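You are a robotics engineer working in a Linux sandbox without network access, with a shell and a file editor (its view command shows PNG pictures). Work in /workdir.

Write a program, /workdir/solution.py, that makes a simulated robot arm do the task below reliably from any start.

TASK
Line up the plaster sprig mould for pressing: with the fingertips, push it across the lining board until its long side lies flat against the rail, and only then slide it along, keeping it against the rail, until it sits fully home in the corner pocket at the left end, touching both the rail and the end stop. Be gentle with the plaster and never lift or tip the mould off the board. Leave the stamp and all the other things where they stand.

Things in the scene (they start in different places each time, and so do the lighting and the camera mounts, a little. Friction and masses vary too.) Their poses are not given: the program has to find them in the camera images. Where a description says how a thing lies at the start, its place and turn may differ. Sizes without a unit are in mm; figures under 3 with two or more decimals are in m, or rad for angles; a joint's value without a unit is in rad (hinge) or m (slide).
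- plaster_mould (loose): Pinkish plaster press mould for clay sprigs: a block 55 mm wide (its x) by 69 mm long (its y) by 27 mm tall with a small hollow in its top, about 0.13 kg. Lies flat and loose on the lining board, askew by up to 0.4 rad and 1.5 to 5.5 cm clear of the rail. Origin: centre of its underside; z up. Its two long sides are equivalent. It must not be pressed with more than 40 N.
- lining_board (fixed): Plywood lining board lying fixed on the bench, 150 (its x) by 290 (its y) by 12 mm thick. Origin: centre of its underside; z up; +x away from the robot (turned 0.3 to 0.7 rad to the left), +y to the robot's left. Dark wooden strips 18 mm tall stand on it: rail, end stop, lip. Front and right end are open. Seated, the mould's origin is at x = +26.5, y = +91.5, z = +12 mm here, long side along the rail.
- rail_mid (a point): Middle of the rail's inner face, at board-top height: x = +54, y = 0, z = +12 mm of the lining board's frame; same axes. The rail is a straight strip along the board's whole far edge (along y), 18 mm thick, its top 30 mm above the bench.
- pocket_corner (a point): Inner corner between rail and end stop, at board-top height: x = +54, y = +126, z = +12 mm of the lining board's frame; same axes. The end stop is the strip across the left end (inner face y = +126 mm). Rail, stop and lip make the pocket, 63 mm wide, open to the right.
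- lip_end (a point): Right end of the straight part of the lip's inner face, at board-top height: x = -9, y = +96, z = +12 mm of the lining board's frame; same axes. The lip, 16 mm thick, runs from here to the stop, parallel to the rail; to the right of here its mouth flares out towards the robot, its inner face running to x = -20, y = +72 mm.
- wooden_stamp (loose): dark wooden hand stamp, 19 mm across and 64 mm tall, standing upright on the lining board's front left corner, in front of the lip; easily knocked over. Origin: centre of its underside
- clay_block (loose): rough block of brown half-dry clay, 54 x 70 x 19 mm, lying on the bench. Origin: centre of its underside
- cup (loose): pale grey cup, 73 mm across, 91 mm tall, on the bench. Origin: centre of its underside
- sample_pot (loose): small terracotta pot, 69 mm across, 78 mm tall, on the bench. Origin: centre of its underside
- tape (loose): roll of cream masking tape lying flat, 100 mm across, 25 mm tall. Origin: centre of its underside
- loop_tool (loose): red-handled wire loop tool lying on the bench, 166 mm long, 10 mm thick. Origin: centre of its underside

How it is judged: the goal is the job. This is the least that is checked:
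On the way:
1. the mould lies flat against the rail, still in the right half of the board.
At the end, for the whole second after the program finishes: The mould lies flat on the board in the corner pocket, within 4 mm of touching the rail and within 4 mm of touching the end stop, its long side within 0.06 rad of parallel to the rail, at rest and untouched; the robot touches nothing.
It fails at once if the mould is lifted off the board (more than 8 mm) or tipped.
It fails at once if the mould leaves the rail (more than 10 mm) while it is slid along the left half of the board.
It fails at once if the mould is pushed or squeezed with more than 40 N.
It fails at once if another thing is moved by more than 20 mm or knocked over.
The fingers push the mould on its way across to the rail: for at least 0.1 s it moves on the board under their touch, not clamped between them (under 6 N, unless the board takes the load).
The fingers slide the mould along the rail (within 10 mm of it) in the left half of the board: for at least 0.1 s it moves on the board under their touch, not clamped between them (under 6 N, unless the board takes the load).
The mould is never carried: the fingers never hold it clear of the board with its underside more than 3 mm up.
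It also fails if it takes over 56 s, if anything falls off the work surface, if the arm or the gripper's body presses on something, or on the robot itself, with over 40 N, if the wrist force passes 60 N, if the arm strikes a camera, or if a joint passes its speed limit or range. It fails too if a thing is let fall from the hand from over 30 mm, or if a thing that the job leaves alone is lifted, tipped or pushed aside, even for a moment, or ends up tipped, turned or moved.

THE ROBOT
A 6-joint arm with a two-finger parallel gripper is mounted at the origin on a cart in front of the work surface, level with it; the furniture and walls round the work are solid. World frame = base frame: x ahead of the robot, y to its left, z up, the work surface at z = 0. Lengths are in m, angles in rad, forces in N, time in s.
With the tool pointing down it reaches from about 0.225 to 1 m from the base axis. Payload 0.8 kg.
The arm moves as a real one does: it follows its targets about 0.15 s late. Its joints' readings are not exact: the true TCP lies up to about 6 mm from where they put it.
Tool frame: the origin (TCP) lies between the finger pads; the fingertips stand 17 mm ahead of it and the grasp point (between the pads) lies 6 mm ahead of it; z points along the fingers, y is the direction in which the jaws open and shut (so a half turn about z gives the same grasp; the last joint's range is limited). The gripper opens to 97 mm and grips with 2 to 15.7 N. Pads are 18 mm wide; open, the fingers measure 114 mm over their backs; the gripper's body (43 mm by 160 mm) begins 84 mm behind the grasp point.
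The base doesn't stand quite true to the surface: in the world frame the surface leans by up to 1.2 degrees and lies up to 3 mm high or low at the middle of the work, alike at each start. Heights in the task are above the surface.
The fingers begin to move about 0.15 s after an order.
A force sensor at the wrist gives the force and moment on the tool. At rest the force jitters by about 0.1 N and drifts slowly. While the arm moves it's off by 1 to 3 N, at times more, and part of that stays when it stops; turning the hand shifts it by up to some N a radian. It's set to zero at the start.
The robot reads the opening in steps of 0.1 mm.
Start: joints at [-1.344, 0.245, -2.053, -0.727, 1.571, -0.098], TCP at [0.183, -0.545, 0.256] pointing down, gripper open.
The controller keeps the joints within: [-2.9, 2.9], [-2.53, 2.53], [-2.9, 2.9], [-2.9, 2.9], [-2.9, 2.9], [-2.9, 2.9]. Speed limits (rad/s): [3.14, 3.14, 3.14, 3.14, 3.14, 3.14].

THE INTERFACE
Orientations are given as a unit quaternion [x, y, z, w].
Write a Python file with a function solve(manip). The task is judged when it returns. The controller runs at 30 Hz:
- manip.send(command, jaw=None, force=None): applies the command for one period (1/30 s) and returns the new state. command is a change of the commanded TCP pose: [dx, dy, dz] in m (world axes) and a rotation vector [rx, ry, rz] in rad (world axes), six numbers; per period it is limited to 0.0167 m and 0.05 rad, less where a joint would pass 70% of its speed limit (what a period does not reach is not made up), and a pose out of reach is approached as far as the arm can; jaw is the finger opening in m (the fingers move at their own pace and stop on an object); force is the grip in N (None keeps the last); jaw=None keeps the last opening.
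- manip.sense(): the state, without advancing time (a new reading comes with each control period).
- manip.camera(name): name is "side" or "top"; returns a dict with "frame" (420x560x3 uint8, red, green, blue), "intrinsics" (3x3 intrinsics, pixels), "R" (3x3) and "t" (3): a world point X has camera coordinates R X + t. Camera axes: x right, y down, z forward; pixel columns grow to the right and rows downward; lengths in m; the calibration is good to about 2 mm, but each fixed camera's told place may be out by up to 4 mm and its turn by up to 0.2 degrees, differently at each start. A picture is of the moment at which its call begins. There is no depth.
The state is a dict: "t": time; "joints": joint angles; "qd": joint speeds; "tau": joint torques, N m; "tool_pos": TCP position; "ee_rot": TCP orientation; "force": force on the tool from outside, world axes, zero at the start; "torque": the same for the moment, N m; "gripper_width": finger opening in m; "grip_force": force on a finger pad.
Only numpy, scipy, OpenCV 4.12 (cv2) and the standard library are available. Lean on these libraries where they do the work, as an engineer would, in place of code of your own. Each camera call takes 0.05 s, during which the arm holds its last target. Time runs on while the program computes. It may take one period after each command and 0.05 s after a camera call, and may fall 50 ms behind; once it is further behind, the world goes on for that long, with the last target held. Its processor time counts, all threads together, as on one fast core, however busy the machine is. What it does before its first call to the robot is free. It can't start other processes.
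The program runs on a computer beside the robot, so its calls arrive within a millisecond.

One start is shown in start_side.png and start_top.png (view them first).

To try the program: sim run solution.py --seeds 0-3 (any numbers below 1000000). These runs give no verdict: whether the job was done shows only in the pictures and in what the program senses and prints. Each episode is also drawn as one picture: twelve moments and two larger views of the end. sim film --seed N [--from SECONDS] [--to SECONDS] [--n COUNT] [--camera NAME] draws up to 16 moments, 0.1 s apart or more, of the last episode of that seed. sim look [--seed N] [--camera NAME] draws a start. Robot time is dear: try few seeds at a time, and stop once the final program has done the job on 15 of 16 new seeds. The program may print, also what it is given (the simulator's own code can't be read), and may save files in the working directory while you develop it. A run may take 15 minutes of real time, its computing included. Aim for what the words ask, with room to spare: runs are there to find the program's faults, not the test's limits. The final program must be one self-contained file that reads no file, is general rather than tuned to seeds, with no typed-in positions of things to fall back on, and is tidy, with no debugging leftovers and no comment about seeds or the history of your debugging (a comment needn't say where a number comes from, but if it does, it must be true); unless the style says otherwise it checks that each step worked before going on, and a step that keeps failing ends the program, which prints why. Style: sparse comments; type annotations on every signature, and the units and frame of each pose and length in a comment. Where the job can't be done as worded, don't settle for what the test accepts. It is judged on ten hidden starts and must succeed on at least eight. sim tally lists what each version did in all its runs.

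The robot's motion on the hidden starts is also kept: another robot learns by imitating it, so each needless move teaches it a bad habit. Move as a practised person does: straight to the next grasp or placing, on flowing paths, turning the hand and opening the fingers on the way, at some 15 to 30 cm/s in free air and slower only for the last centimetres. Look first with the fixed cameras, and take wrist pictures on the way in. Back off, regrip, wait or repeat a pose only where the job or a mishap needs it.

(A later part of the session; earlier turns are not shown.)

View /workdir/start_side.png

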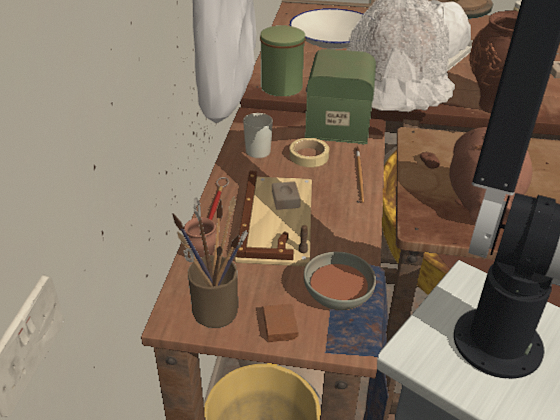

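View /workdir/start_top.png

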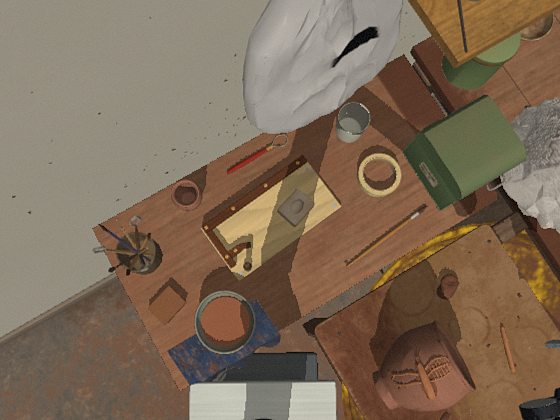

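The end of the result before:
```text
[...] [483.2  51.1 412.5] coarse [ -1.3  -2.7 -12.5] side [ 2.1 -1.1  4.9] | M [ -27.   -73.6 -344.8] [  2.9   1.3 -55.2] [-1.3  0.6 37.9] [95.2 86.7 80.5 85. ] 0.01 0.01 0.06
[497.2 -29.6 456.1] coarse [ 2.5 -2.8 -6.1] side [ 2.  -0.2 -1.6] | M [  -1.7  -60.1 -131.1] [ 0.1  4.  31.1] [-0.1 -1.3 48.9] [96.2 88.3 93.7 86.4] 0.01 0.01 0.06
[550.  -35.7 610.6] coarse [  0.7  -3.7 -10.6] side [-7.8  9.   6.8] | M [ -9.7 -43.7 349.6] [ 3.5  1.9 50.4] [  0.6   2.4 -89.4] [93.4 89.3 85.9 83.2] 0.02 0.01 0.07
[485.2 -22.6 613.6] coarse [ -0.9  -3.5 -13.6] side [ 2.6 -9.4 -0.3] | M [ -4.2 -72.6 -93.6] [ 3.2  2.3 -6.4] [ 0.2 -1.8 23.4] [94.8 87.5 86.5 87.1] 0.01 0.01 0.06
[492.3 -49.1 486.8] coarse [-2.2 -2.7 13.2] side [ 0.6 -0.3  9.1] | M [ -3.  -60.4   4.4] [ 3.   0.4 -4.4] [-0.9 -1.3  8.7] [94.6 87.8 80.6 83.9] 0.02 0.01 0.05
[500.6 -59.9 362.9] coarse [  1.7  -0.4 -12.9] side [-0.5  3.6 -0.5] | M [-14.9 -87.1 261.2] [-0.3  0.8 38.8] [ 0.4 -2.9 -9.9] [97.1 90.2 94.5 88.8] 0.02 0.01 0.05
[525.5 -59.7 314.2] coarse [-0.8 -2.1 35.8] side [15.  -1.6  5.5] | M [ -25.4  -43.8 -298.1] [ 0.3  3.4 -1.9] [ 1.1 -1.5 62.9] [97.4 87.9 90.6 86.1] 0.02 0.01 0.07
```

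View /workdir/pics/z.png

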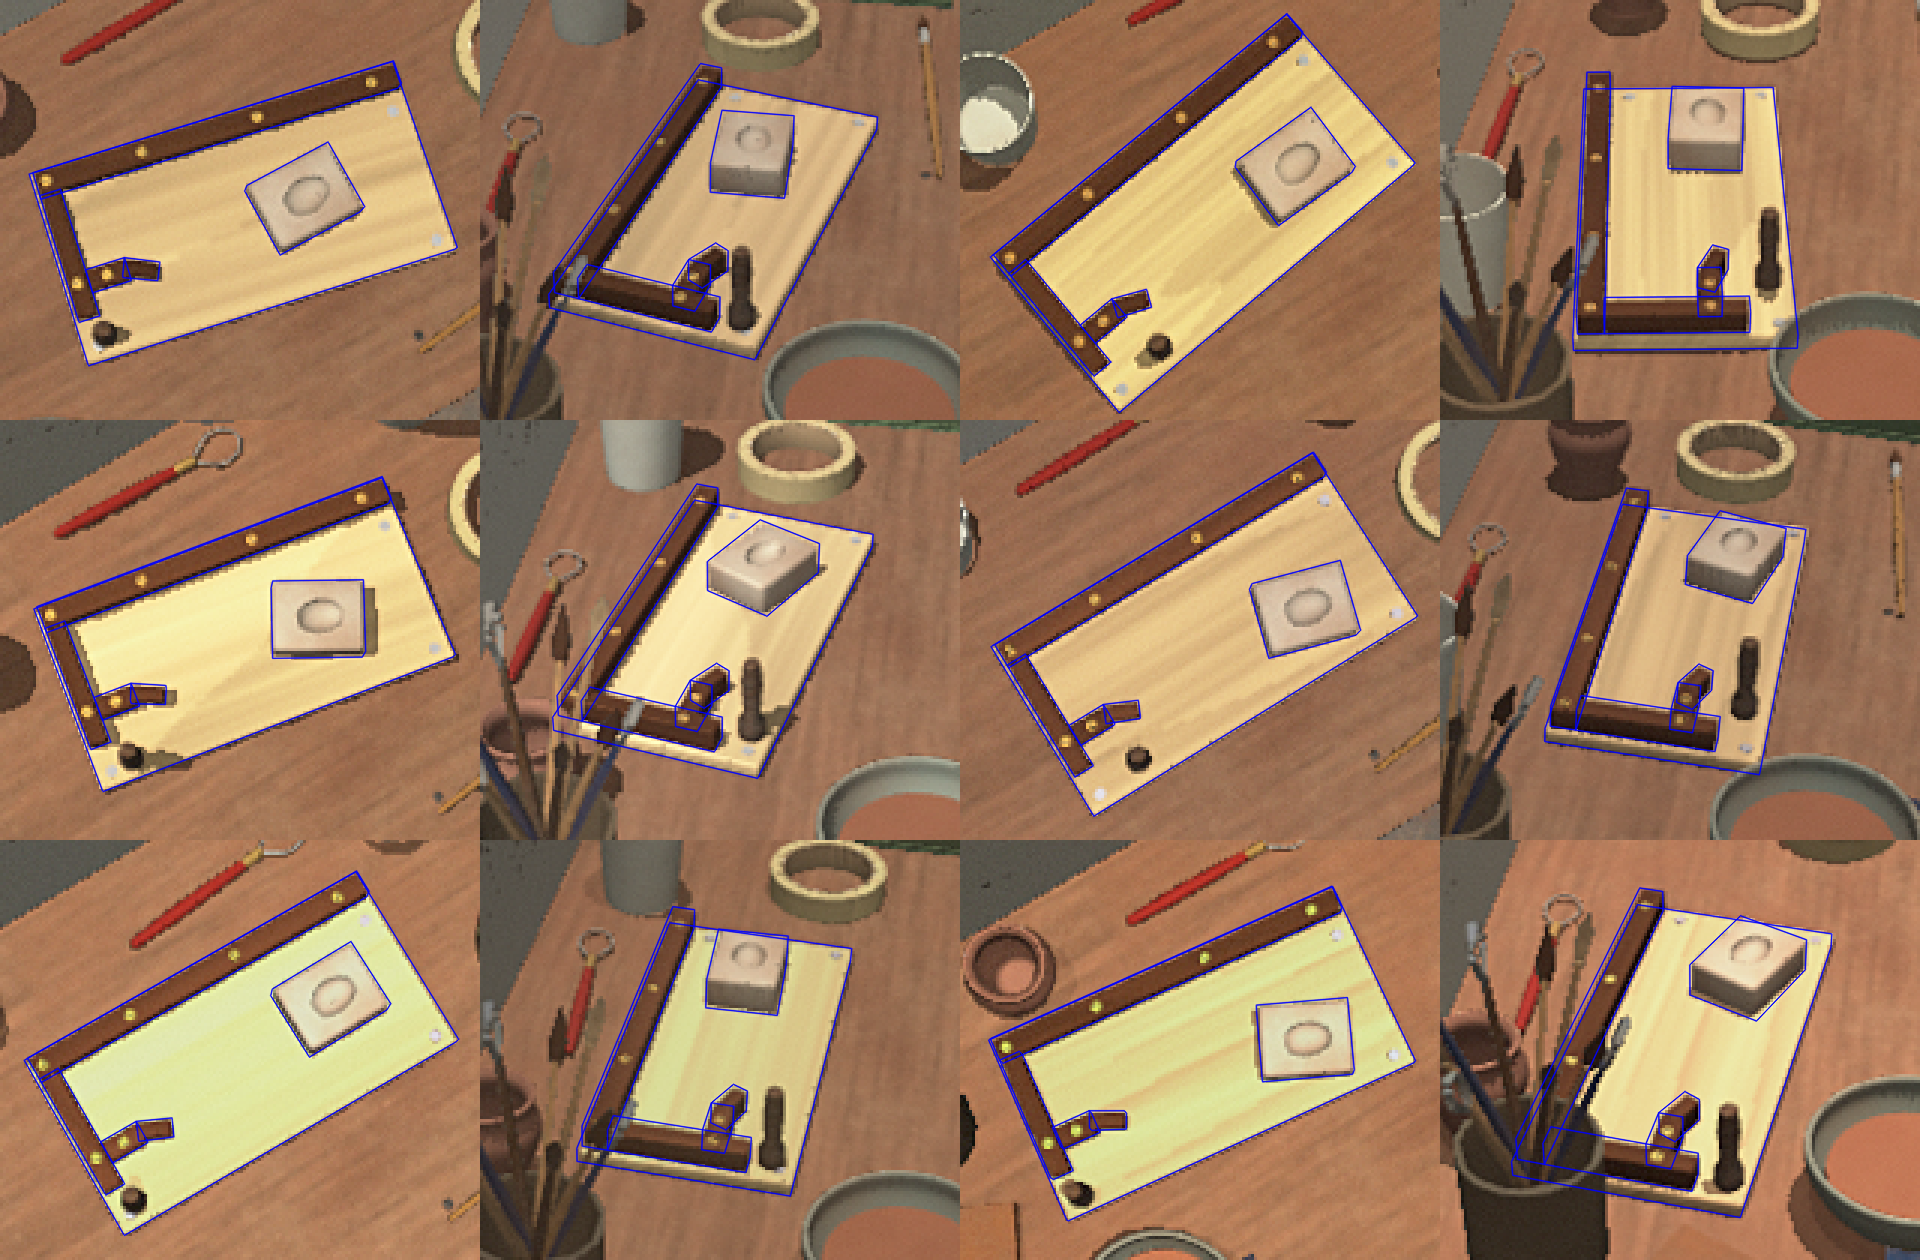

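```bash
cd /workdir; cat vis.py > probe.py; cat >> probe.py <<'E'

import pickle
def solve(manip):
    np.set_printoptions(precision=4,suppress=True,linewidth=200)
    top=View(manip.camera('top'));side=View(manip.camera('side'))
    b=find_board(top);m=find_mould(top,b)
    b,_=top.fit(lambda p:board_scene(p,m),b,place(SLAB,b))
    b2,_=side.fit(lambda p:board_scene(p,m),b,place(SLAB,b)); b=(b+b2)/2
    s=manip.sense();P=[s['tool_pos'].copy(),Rotation.from_quat(s['ee_rot'])];log=[]
    def go(p,R,T,jaw=None,guard=None):
        p0,R0=P;rv=(R*R0.inv()).as_rotvec();n=int(T*30);u0=0
        for i in range(1,n+1):
            u=i/n if guard else (1-np.cos(np.pi*i/n))/2
            s=manip.send(np.r_[(p-p0)*(u-u0),rv*(u-u0)],jaw=jaw);u0=u
            P[:]=[p0+(p-p0)*u,Rotation.from_rotvec(rv*u)*R0];log.append((P[0],s))
            if guard and guard(s):return
    def down(y):return Rotation.from_euler('z',y)*Rotation.from_euler('x',np.pi)
    go(np.array([.42,-.1,.42]),down(-0.2),2.2)
    go(np.array([.25,.33,.45]),down(.68),2.2,jaw=.03)
    shots=[]
    def shot():
        go(*P,.6);shots.append(manip.camera('side'));shots[-1]['s']=manip.sense()
    R=Rotation.from_rotvec(np.array([.777,.63,0])*.5)
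    go(np.array([.13,.47,.55]),R*down(.68+np.pi/2),2);shot()
    go(P[0],R*down(.68),2);shot()
    go(np.array([.35,.2,.35]),down(b[2]),2,jaw=0)
    for xy in ((-.01,.02),(-.06,-.125)):
        p=place(np.array([[*xy,.075]]),b)[0]
        go(p,down(b[2]),2);go(p-[0,0,.03],P[1],.6);go(*P,.5)
        f0=manip.sense()['force'][2];k=len(log)
        go(p-[0,0,.06],P[1],3,guard=lambda s:s['force'][2]-f0>4);go(*P,.5)
        for c,s in log[-30:]:print(c,s['tool_pos'],s['force'])
        go(p,P[1],.6)
    shots.append(manip.camera('top'))
    pickle.dump((shots,log,b),open('probe.pkl','wb'))
E
sim run probe.py --seeds 0
```

```text
seed 0: ran (23.98 s)
  peaks (forces smoothed over 0.04 s; joint_speed as a share of its limit): {'wrist_N': 31.81, 'joint_speed': 0.39}
  printed:
    [ 0.4858 -0.0388  0.0363] [ 0.4862 -0.0395  0.0386] [-8.4405 -5.7948  0.086 ]
    [ 0.4858 -0.0388  0.036 ] [ 0.4861 -0.0395  0.0383] [-8.7373 -5.4074 -0.2339]
    [ 0.4858 -0.0388  0.0357] [ 0.4861 -0.0395  0.038 ] [-8.7074 -5.4467  0.0427]
    [ 0.4858 -0.0388  0.0353] [ 0.4861 -0.0395  0.0376] [-8.8453 -5.2998 -0.1204]
    [ 0.4858 -0.0388  0.035 ] [ 0.4861 -0.0395  0.0373] [-8.7305 -5.5603 -0.1802]
    [ 0.4858 -0.0388  0.0347] [ 0.4861 -0.0395  0.0369] [-8.6118 -5.3091 -0.0968]
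    [ 0.4858 -0.0388  0.0343] [ 0.4861 -0.0395  0.0366] [-8.7295 -5.2763 -0.2277]
    [ 0.4858 -0.0388  0.034 ] [ 0.486  -0.0395  0.0363] [-8.8042 -5.5063  0.2663]
    [ 0.4858 -0.0388  0.0337] [ 0.486  -0.0395  0.0359] [-8.5174 -5.7649  0.2168]
    [ 0.4858 -0.0388  0.0333] [ 0.486  -0.0395  0.0356] [-8.5252 -5.9407 -0.11  ]
    [ 0.4858 -0.0388  0.033 ] [ 0.486  -0.0395  0.0352] [-8.3912 -5.5268  0.1868]
    [ 0.4858 -0.0388  0.0327] [ 0.4859 -0.0395  0.0349] [-8.9416 -5.6714 -0.1048]
    [ 0.4858 -0.0388  0.0323] [ 0.4859 -0.0395  0.0346] [-8.8626 -5.842  -0.0166]
    [ 0.4858 -0.0388  0.032 ] [ 0.4859 -0.0395  0.0342] [-9.0411 -5.9373  0.5903]
    [ 0.4858 -0.0388  0.0317] [ 0.4859 -0.0395  0.0341] [-16.2714  -4.0936  13.0044]
    [ 0.4858 -0.0388  0.0317] [ 0.486  -0.0395  0.0341] [-20.3061  -3.799   18.3806]
    [ 0.4858 -0.0388  0.0317] [ 0.486  -0.0395  0.0341] [-22.5442  -3.2095  20.7309]
    [ 0.4858 -0.0388  0.0317] [ 0.486  -0.0395  0.034 ] [-24.7156  -2.6879  23.1948]
    [ 0.4858 -0.0388  0.0317] [ 0.486  -0.0395  0.034 ] [-25.8235  -2.5377  24.5206]
    [ 0.4858 -0.0388  0.0317] [ 0.486  -0.0395  0.034 ] [-26.7971  -2.4062  24.8929]
    [ 0.4858 -0.0388  0.0317] [ 0.486  -0.0395  0.034 ] [-27.0949  -2.5615  25.3812]
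    [ 0.4858 -0.0388  0.0317] [ 0.486  -0.0395  0.034 ] [-27.3978  -2.2244  25.3299]
    [ 0.4858 -0.0388  0.0317] [ 0.486  -0.0395  0.034 ] [-27.2652  -2.0456  25.2575]
    [ 0.4858 -0.0388  0.0317] [ 0.486  -0.0395  0.034 ] [-27.6621  -2.1732  25.6716]
    [ 0.4858 -0.0388  0.0317] [ 0.486  -0.0395  0.034 ] [-27.2836  -1.878   25.5761]
    [ 0.4858 -0.0388  0.0317] [ 0.486  -0.0395  0.034 ] [-27.4668  -2.1902  25.7611]
    [ 0.4858 -0.0388  0.0317] [ 0.486  -0.0395  0.034 ] [-27.5745  -2.2772  25.626 ]
    [ 0.4858 -0.0388  0.0317] [ 0.486  -0.0395  0.034 ] [-27.5166  -2.0644  25.5995]
    [ 0.4858 -0.0388  0.0317] [ 0.486  -0.0395  0.034 ] [-27.5206  -2.1058  25.5255]
    [ 0.4858 -0.0388  0.0317] [ 0.486  -0.0395  0.034 ] [-27.5467  -1.906   25.7585]
    [ 0.4826 -0.1921  0.0387] [ 0.4835 -0.1929  0.0412] [-8.6485 -5.9558  0.0756]
    [ 0.4826 -0.1921  0.0383] [ 0.4833 -0.1928  0.0408] [-8.5943 -5.5826  0.2568]
    [ 0.4826 -0.1921  0.038 ] [ 0.483  -0.1927  0.0403] [-8.7493 -5.3617 -0.0392]
    [ 0.4826 -0.1921  0.0377] [ 0.4828 -0.1926  0.0399] [-8.6576 -5.6478  0.267 ]
    [ 0.4826 -0.1921  0.0373] [ 0.4827 -0.1925  0.0395] [-8.8571 -5.6104  0.4864]
    [ 0.4826 -0.1921  0.037 ] [ 0.4827 -0.1925  0.0392] [-8.2794 -5.7325  0.2583]
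    [ 0.4826 -0.1921  0.0367] [ 0.4827 -0.1925  0.0389] [-8.5347 -5.4834  0.3229]
    [ 0.4826 -0.1921  0.0363] [ 0.4827 -0.1925  0.0385] [-9.0086 -4.9788 -0.097 ]
    [ 0.4826 -0.1921  0.036 ] [ 0.4827 -0.1925  0.0382] [-8.4425 -5.4785  0.1506]
    [ 0.4826 -0.1921  0.0357] [ 0.4826 -0.1925  0.0378] [-8.9839 -5.4929  0.3951]
    [ 0.4826 -0.1921  0.0353] [ 0.4826 -0.1925  0.0375] [-8.6314 -5.1581  0.1911]
    [ 0.4826 -0.1921  0.035 ] [ 0.4826 -0.1925  0.0372] [-8.8131 -5.4471 -0.0373]
    [ 0.4826 -0.1921  0.0347] [ 0.4826 -0.1925  0.0368] [-9.0154 -5.7193 -0.2148]
    [ 0.4826 -0.1921  0.0343] [ 0.4826 -0.1925  0.0365] [-8.8755 -5.4172 -0.3643]
    [ 0.4826 -0.1921  0.034 ] [ 0.4826 -0.1925  0.0362] [-10.9     -4.1248   4.6763]
    [ 0.4826 -0.1921  0.034 ] [ 0.4826 -0.1925  0.0361] [-14.6155  -1.8932  12.1827]
    [ 0.4826 -0.1921  0.034 ] [ 0.4826 -0.1925  0.0361] [-14.017   -2.6702  12.2726]
    [ 0.4826 -0.1921  0.034 ] [ 0.4826 -0.1925  0.0361] [-14.7402  -2.3904  13.0781]
    [ 0.4826 -0.1921  0.034 ] [ 0.4826 -0.1925  0.0361] [-15.1517  -1.9148  14.0183]
    [ 0.4826 -0.1921  0.034 ] [ 0.4826 -0.1925  0.0361] [-15.5     -2.1059  14.1576]
    [ 0.4826 -0.1921  0.034 ] [ 0.4826 -0.1925  0.0361] [-15.3264  -1.8773  14.1869]
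    [ 0.4826 -0.1921  0.034 ] [ 0.4826 -0.1925  0.0361] [-15.1622  -1.6419  14.5159]
    [ 0.4826 -0.1921  0.034 ] [ 0.4826 -0.1925  0.0361] [-15.2926  -1.9206  14.4323]
    [ 0.4826 -0.1921  0.034 ] [ 0.4826 -0.1925  0.0361] [-15.4549  -1.7129  14.4772]
    [ 0.4826 -0.1921  0.034 ] [ 0.4826 -0.1925  0.0361] [-15.2436  -1.8634  14.6744]
    [ 0.4826 -0.1921  0.034 ] [ 0.4826 -0.1925  0.0361] [-15.4943  -1.7444  14.4063]
    [ 0.4826 -0.1921  0.034 ] [ 0.4826 -0.1925  0.0361] [-15.3986  -1.8615  14.6148]
    [ 0.4826 -0.1921  0.034 ] [ 0.4826 -0.1925  0.0361] [-15.2902  -1.9356  14.582 ]
    [ 0.4826 -0.1921  0.034 ] [ 0.4826 -0.1925  0.0361] [-15.5646  -1.7908  14.6642]
    [ 0.4826 -0.1921  0.034 ] [ 0.4826 -0.1925  0.0361] [-15.2604  -1.8119  14.6463]
seed 0 drawn, picture: /workdir/pics/film_13_0.png
1 run
```

```bash
cd /workdir; cat > pp.py <<'E'
import pickle,cv2,numpy as np
np.set_printoptions(precision=4,suppress=True,linewidth=200)
shots,log,b=pickle.load(open('probe.pkl','rb'))
cv2.imwrite('pics/z.png',np.hstack([cv2.resize(s['frame'][:330,130:430,::-1],None,fx=3,fy=3,interpolation=cv2.INTER_CUBIC) for s in shots[:2]]))
cv2.imwrite('pics/z2.png',shots[2]['frame'][...,::-1])
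for c,s in log[::8]:print(round(s['t'],2),c,((s['tool_pos']-c)*1e3).round(1),s['force'].round(1),s['joints'].round(2))
E
python3 pp.py
```

View /workdir/pics/z.png

View /workdir/pics/film_13_0.png

```text
0.13 [ 0.1835 -0.5442  0.2548] [-0.1 -0.2 -0.1] [-0.2 -0.2  0.1] [-1.34  0.25 -2.05 -0.73  1.57 -0.1 ]
0.4 [ 0.1941 -0.5244  0.2622] [ -8.3 -16.5  -5.3] [-1.1 -0.4  0.5] [-1.34  0.24 -2.06 -0.72  1.57 -0.1 ]
0.67 [ 0.22   -0.4756  0.2803] [-15.5 -29.8 -10. ] [-1.2  0.6  0.5] [-1.29  0.17 -2.1  -0.7   1.57 -0.14]
0.93 [ 0.2577 -0.4048  0.3067] [-21.1 -41.2 -13.9] [-2.4 -0.6 -2.2] [-1.2   0.06 -2.16 -0.65  1.57 -0.18]
1.2 [ 0.3017 -0.3222  0.3374] [-23.9 -46.9 -15.7] [-1.7  1.4 -0.9] [-1.05 -0.07 -2.21 -0.57  1.57 -0.22]
1.47 [ 0.3457 -0.2396  0.3681] [-24.3 -44.9 -17.1] [-4.3 -0.6 -0.4] [-0.86 -0.18 -2.21 -0.46  1.57 -0.22]
1.73 [ 0.3833 -0.1689  0.3944] [-22.4 -36.4 -17.6] [-4.4  0.1 -0.1] [-0.65 -0.24 -2.19 -0.37  1.57 -0.21]
2.0 [ 0.4093 -0.1201  0.4125] [-16.1 -23.9 -12.7] [-6.5 -1.9  0.3] [-0.49 -0.25 -2.13 -0.31  1.57 -0.18]
2.27 [ 0.4199 -0.1003  0.4199] [-8.4 -7.1 -3.1] [-7.4 -1.5  0.7] [-0.39 -0.25 -2.09 -0.28  1.57 -0.17]
2.53 [ 0.4153 -0.0882  0.4208] [ 2.6 -9.6 -0.4] [-8.6 -2.9  0.2] [-0.36 -0.24 -2.08 -0.27  1.57 -0.17]
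2.8 [ 0.3992 -0.0475  0.4237] [ 12.3 -25.8   0.1] [-6.2 -3.1 -1.5] [-0.31 -0.27 -2.09 -0.25  1.57 -0.17]
3.07 [0.3739 0.0165 0.4281] [ 16.4 -37.3  -0.6] [-8.  -2.8  0.3] [-0.2  -0.33 -2.12 -0.22  1.57 -0.16]
3.33 [0.3431 0.0946 0.4336] [ 19.4 -44.   -0.7] [-7.6 -5.5 -1.2] [-0.02 -0.4  -2.14 -0.18  1.57 -0.12]
3.6 [0.3111 0.1756 0.4392] [ 18.9 -44.7  -2.3] [-10.   -5.4  -1.9] [ 0.22 -0.42 -2.15 -0.15  1.57 -0.06]
3.87 [0.2825 0.2479 0.4443] [ 13.  -40.7  -2.6] [-7.9 -6.2 -0.7] [ 0.45 -0.41 -2.13 -0.15  1.57  0.02]
4.13 [0.2614 0.3012 0.448 ] [  7.9 -30.4  -2.2] [ -8.9 -10.6  -0.4] [ 0.64 -0.36 -2.09 -0.16  1.57  0.07]
4.4 [0.2509 0.3278 0.4498] [  1.8 -15.3  -1.1] [-10.1  -7.8  -0.1] [ 0.75 -0.32 -2.06 -0.17  1.57  0.1 ]
4.67 [0.248  0.3324 0.4517] [ 1.3 -4.1 -1.1] [-9.  -9.1 -0.8] [ 0.78 -0.29 -2.04 -0.18  1.57  0.1 ]
4.93 [0.2366 0.3456 0.4611] [ 7.7 -8.3 -7. ] [-7.9 -8.2  0. ] [ 0.8  -0.29 -2.04 -0.19  1.59  0.04]
5.2 [0.2172 0.3682 0.4773] [ 12.7 -12.5 -12.6] [ -8.  -12.   -1.8] [ 0.83 -0.3  -2.03 -0.22  1.64 -0.12]
5.47 [0.1931 0.3963 0.4974] [ 15.1 -15.  -14.5] [ -8.  -12.4  -0.7] [ 0.87 -0.31 -2.02 -0.26  1.72 -0.35]
5.73 [0.1685 0.4251 0.5179] [ 13.9 -16.3 -11.4] [ -4.2 -14.4   0.5] [ 0.91 -0.31 -1.99 -0.28  1.83 -0.62]
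6.0 [0.1476 0.4495 0.5354] [ 11.6 -13.5  -7.7] [ -1.9 -13.   -1.2] [ 0.95 -0.29 -1.95 -0.28  1.93 -0.88]
6.27 [0.134  0.4654 0.5467] [ 7.3 -8.5 -4.2] [ -3.3 -14.8  -2.8] [ 0.98 -0.26 -1.91 -0.26  2.   -1.08]
6.53 [0.13 0.47 0.55] [ 1.9 -2.2  0.2] [ -1.8 -14.5  -3. ] [ 1.   -0.25 -1.88 -0.24  2.04 -1.19]
6.8 [0.13 0.47 0.55] [ 0.2 -0.6  0.9] [ -1.1 -13.5  -3.1] [ 1.   -0.24 -1.88 -0.23  2.05 -1.21]
7.07 [0.13 0.47 0.55] [ 0.1 -0.5  0.8] [ -1.1 -13.6  -3.3] [ 1.   -0.24 -1.88 -0.23  2.05 -1.21]
7.38 [0.13 0.47 0.55] [ 0.1 -0.5  0.8] [ -1.  -13.8  -3.1] [ 1.   -0.24 -1.88 -0.23  2.05 -1.2 ]
7.65 [0.13 0.47 0.55] [ 0.1 -0.5  0.8] [ -2.3 -14.3  -3.1] [ 1.   -0.24 -1.88 -0.23  2.05 -1.09]
7.92 [0.13 0.47 0.55] [ 0.  -0.4  0.8] [ -3.6 -12.1  -1.6] [ 1.   -0.24 -1.88 -0.23  2.05 -0.86]
8.18 [0.13 0.47 0.55] [-0.1 -0.4  0.8] [ -5.5 -12.8  -1.3] [ 1.   -0.24 -1.88 -0.23  2.05 -0.56]
8.45 [0.13 0.47 0.55] [-0.2 -0.4  0.8] [ -8.1 -12.2   0.2] [ 1.   -0.24 -1.88 -0.23  2.05 -0.24]
8.72 [0.13 0.47 0.55] [-0.3 -0.3  0.8] [ -7.9 -11.    1.8] [ 1.   -0.24 -1.88 -0.23  2.05  0.05]
8.98 [0.13 0.47 0.55] [-0.4 -0.3  0.8] [-9.  -9.8  2.2] [ 1.   -0.24 -1.88 -0.23  2.05  0.26]
9.25 [0.13 0.47 0.55] [-0.3 -0.4  0.7] [-8.8 -8.7  2.1] [ 1.   -0.24 -1.88 -0.23  2.05  0.35]
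9.52 [0.13 0.47 0.55] [-0.1 -0.5  0.6] [-8.7 -8.8  1.6] [ 1.   -0.24 -1.88 -0.23  2.04  0.36]
9.83 [0.1302 0.4698 0.5499] [-0.1 -0.2  0.9] [-8.7 -9.   1.9] [ 1.   -0.24 -1.88 -0.23  2.04  0.36]
10.1 [0.142  0.4553 0.5391] [-8.7 12.9 10.5] [-8.4 -8.   2.6] [ 0.99 -0.24 -1.88 -0.23  2.04  0.36]
10.37 [0.1708 0.42   0.5129] [-16.8  21.8  16.2] [-8.9 -9.3  0.7] [ 0.94 -0.27 -1.92 -0.21  2.    0.33]
10.63 [0.2115 0.3699 0.4759] [-22.3  28.5  22.2] [-7.4 -9.9  1.6] [ 0.84 -0.3  -1.99 -0.2   1.93  0.28]
10.9 [0.2572 0.3139 0.4344] [-24.9  30.7  23.6] [-7.6 -8.3  0.7] [ 0.72 -0.32 -2.07 -0.21  1.84  0.22]
11.17 [0.2999 0.2615 0.3955] [-23.5  27.3  23.8] [-11.3  -5.8   0.1] [ 0.58 -0.32 -2.15 -0.26  1.74  0.15]
11.43 [0.3323 0.2218 0.3661] [-17.8  19.5  19.4] [-8.5 -7.2 -1.9] [ 0.47 -0.3  -2.21 -0.34  1.65  0.11]
11.7 [0.3486 0.2017 0.3512] [-8.1  8.5  9.6] [-9.2 -6.8  0.3] [ 0.4  -0.26 -2.25 -0.42  1.59  0.08]
11.97 [0.3523 0.1959 0.3453] [-2.4  3.6  5.7] [-8.7 -5.7 -0.4] [ 0.38 -0.24 -2.26 -0.45  1.57  0.07]
12.23 [0.3651 0.1734 0.3194] [-7.6 13.7 17.2] [-9.1 -5.3  0.8] [ 0.34 -0.22 -2.29 -0.5   1.57  0.03]
12.5 [0.3871 0.1348 0.2749] [-12.1  22.1  26.8] [-9.4 -4.1 -0.3] [ 0.26 -0.17 -2.35 -0.61  1.57 -0.06]
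12.77 [0.4144 0.0869 0.2197] [-14.5  26.7  32.3] [-9.9 -5.8  0.3] [ 0.14 -0.05 -2.41 -0.79  1.57 -0.17]
13.03 [0.4423 0.0378 0.1632] [-14.5  26.5  32.1] [-8.3 -6.4  0.7] [ 0.02  0.12 -2.45 -1.    1.57 -0.29]
13.3 [ 0.466  -0.0038  0.1153] [-15.3  21.8  24.7] [-7.2 -5.9 -1.1] [-0.09  0.3  -2.45 -1.18  1.57 -0.4 ]
13.57 [ 0.4813 -0.0308  0.0841] [-13.5  13.6  13.5] [-9.4 -5.3 -0.5] [-0.16  0.45 -2.43 -1.3   1.57 -0.47]
13.83 [ 0.4858 -0.0388  0.0748] [-5.4  2.6  2.2] [-9.7 -6.6 -0.2] [-0.19  0.52 -2.4  -1.35  1.57 -0.5 ]
14.1 [ 0.4858 -0.0388  0.06  ] [-0.3 -0.4 11. ] [-9.2 -5.4  1.3] [-0.2   0.54 -2.4  -1.37  1.57 -0.51]
14.37 [ 0.4858 -0.0388  0.0452] [-0.2 -0.3  6.7] [-9.1 -5.7 -0.1] [-0.2   0.6  -2.4  -1.43  1.57 -0.51]
14.63 [ 0.4858 -0.0388  0.045 ] [-0.1 -0.3  0.7] [-9.  -6.2 -0.2] [-0.2   0.62 -2.4  -1.44  1.57 -0.51]
14.9 [ 0.4858 -0.0388  0.045 ] [ 0.  -0.3  0.8] [-9.1 -5.9 -0.2] [-0.2   0.62 -2.4  -1.45  1.57 -0.51]
15.17 [ 0.4858 -0.0388  0.0423] [ 0.  -0.6  2.4] [-9.5 -5.6  0.1] [-0.2   0.62 -2.4  -1.45  1.57 -0.51]
15.43 [ 0.4858 -0.0388  0.0397] [ 0.3 -0.8  2.3] [-8.8 -5.9 -0.2] [-0.2   0.63 -2.4  -1.46  1.57 -0.51]
15.7 [ 0.4858 -0.0388  0.037 ] [ 0.4 -0.8  2.3] [-8.6 -5.6  0.2] [-0.2   0.64 -2.39 -1.46  1.57 -0.51]
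15.97 [ 0.4858 -0.0388  0.0343] [ 0.2 -0.7  2.3] [-8.7 -5.3 -0.2] [-0.2   0.65 -2.39 -1.47  1.57 -0.51]
16.23 [ 0.4858 -0.0388  0.0317] [ 0.1 -0.7  2.5] [-16.3  -4.1  13. ] [-0.2   0.65 -2.4  -1.48  1.57 -0.51]
16.5 [ 0.4858 -0.0388  0.0317] [ 0.2 -0.7  2.4] [-27.3  -2.   25.3] [-0.2   0.65 -2.4  -1.48  1.57 -0.51]
16.77 [ 0.4858 -0.0388  0.032 ] [ 0.2 -0.7  2. ] [-27.7  -2.3  25.5] [-0.2   0.65 -2.4  -1.48  1.57 -0.51]
17.03 [ 0.4858 -0.0388  0.0533] [ -1.1  -0.5 -17.2] [-9.3 -5.8  0.5] [-0.2   0.64 -2.39 -1.46  1.57 -0.51]
17.3 [ 0.4858 -0.0388  0.0747] [ -0.1  -0.7 -10.1] [-9.9 -5.4  0. ] [-0.2   0.56 -2.39 -1.39  1.57 -0.51]
17.57 [ 0.4857 -0.0439  0.075 ] [-0.4  4.3  0.1] [-9.3 -5.1 -1.5] [-0.2   0.53 -2.39 -1.36  1.57 -0.51]
17.83 [ 0.4854 -0.0612  0.075 ] [ 0.3 10.5  0.4] [-8.7 -5.1  0. ] [-0.22  0.53 -2.39 -1.35  1.57 -0.53]
18.1 [ 0.4848 -0.088   0.075 ] [ 0.6 14.6  1.1] [-9.7 -6.1 -0.2] [-0.27  0.53 -2.39 -1.35  1.57 -0.58]
18.37 [ 0.4841 -0.1195  0.075 ] [ 1.1 16.5  2.7] [-8.7 -6.   1.3] [-0.32  0.53 -2.37 -1.34  1.57 -0.63]
18.63 [ 0.4835 -0.1502  0.075 ] [ 1.1 15.6  2.6] [-9.1 -4.9 -0.8] [-0.38  0.54 -2.36 -1.33  1.57 -0.69]
18.9 [ 0.483 -0.175  0.075] [ 0.5 12.1  1. ] [-8.4 -5.5 -0.3] [-0.44  0.54 -2.34 -1.31  1.57 -0.75]
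19.17 [ 0.4827 -0.1895  0.075 ] [0.3 6.3 0.8] [-9.  -5.8  0.2] [-0.47  0.55 -2.32 -1.3   1.57 -0.78]
19.43 [ 0.4826 -0.1921  0.073 ] [0.2 0.2 2.8] [-8.9 -5.5  0.1] [-0.49  0.55 -2.31 -1.3   1.57 -0.8 ]
19.7 [ 0.4826 -0.1921  0.0549] [ 0.6 -0.5 11.6] [-8.7 -6.1 -0.5] [-0.49  0.58 -2.31 -1.32  1.57 -0.8 ]
19.97 [ 0.4826 -0.1921  0.045 ] [ 0.6 -0.7  3.6] [-8.8 -6.4  0.2] [-0.49  0.63 -2.31 -1.37  1.57 -0.8 ]
20.23 [ 0.4826 -0.1921  0.045 ] [ 0.9 -0.9  1.1] [-8.8 -5.7 -0.2] [-0.49  0.63 -2.31 -1.38  1.57 -0.8 ]
20.5 [ 0.4826 -0.1921  0.0443] [ 1.  -0.9  1.9] [-8.6 -5.7 -0.1] [-0.49  0.63 -2.31 -1.38  1.57 -0.8 ]
20.77 [ 0.4826 -0.1921  0.0417] [ 1.  -0.9  2.7] [-9.2 -5.5  0.1] [-0.49  0.64 -2.31 -1.38  1.57 -0.8 ]
21.03 [ 0.4826 -0.1921  0.039 ] [ 0.9 -0.8  2.5] [-8.9 -5.6 -0.1] [-0.49  0.65 -2.31 -1.39  1.57 -0.8 ]
21.3 [ 0.4826 -0.1921  0.0363] [ 0.  -0.4  2.2] [-9.  -5.  -0.1] [-0.49  0.65 -2.31 -1.4   1.57 -0.8 ]
21.57 [ 0.4826 -0.1921  0.034 ] [-0.  -0.4  2.1] [-14.6  -1.9  12.2] [-0.49  0.66 -2.32 -1.41  1.57 -0.8 ]
21.83 [ 0.4826 -0.1921  0.034 ] [-0.  -0.3  2.1] [-15.5  -1.7  14.5] [-0.49  0.66 -2.32 -1.41  1.57 -0.8 ]
22.1 [ 0.4826 -0.1921  0.0352] [-0.1 -0.4  0.9] [-15.5  -1.8  14.7] [-0.49  0.66 -2.32 -1.41  1.57 -0.8 ]
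22.37 [ 0.4826 -0.1921  0.0581] [ -2.    0.7 -18.4] [-9.  -4.2 -0.7] [-0.49  0.65 -2.32 -1.38  1.57 -0.8 ]
22.63 [ 0.4826 -0.1921  0.075 ] [-0.8  0.1 -6.7] [-9.7 -6.5  0.3] [-0.49  0.57 -2.32 -1.32  1.57 -0.8 ]
```

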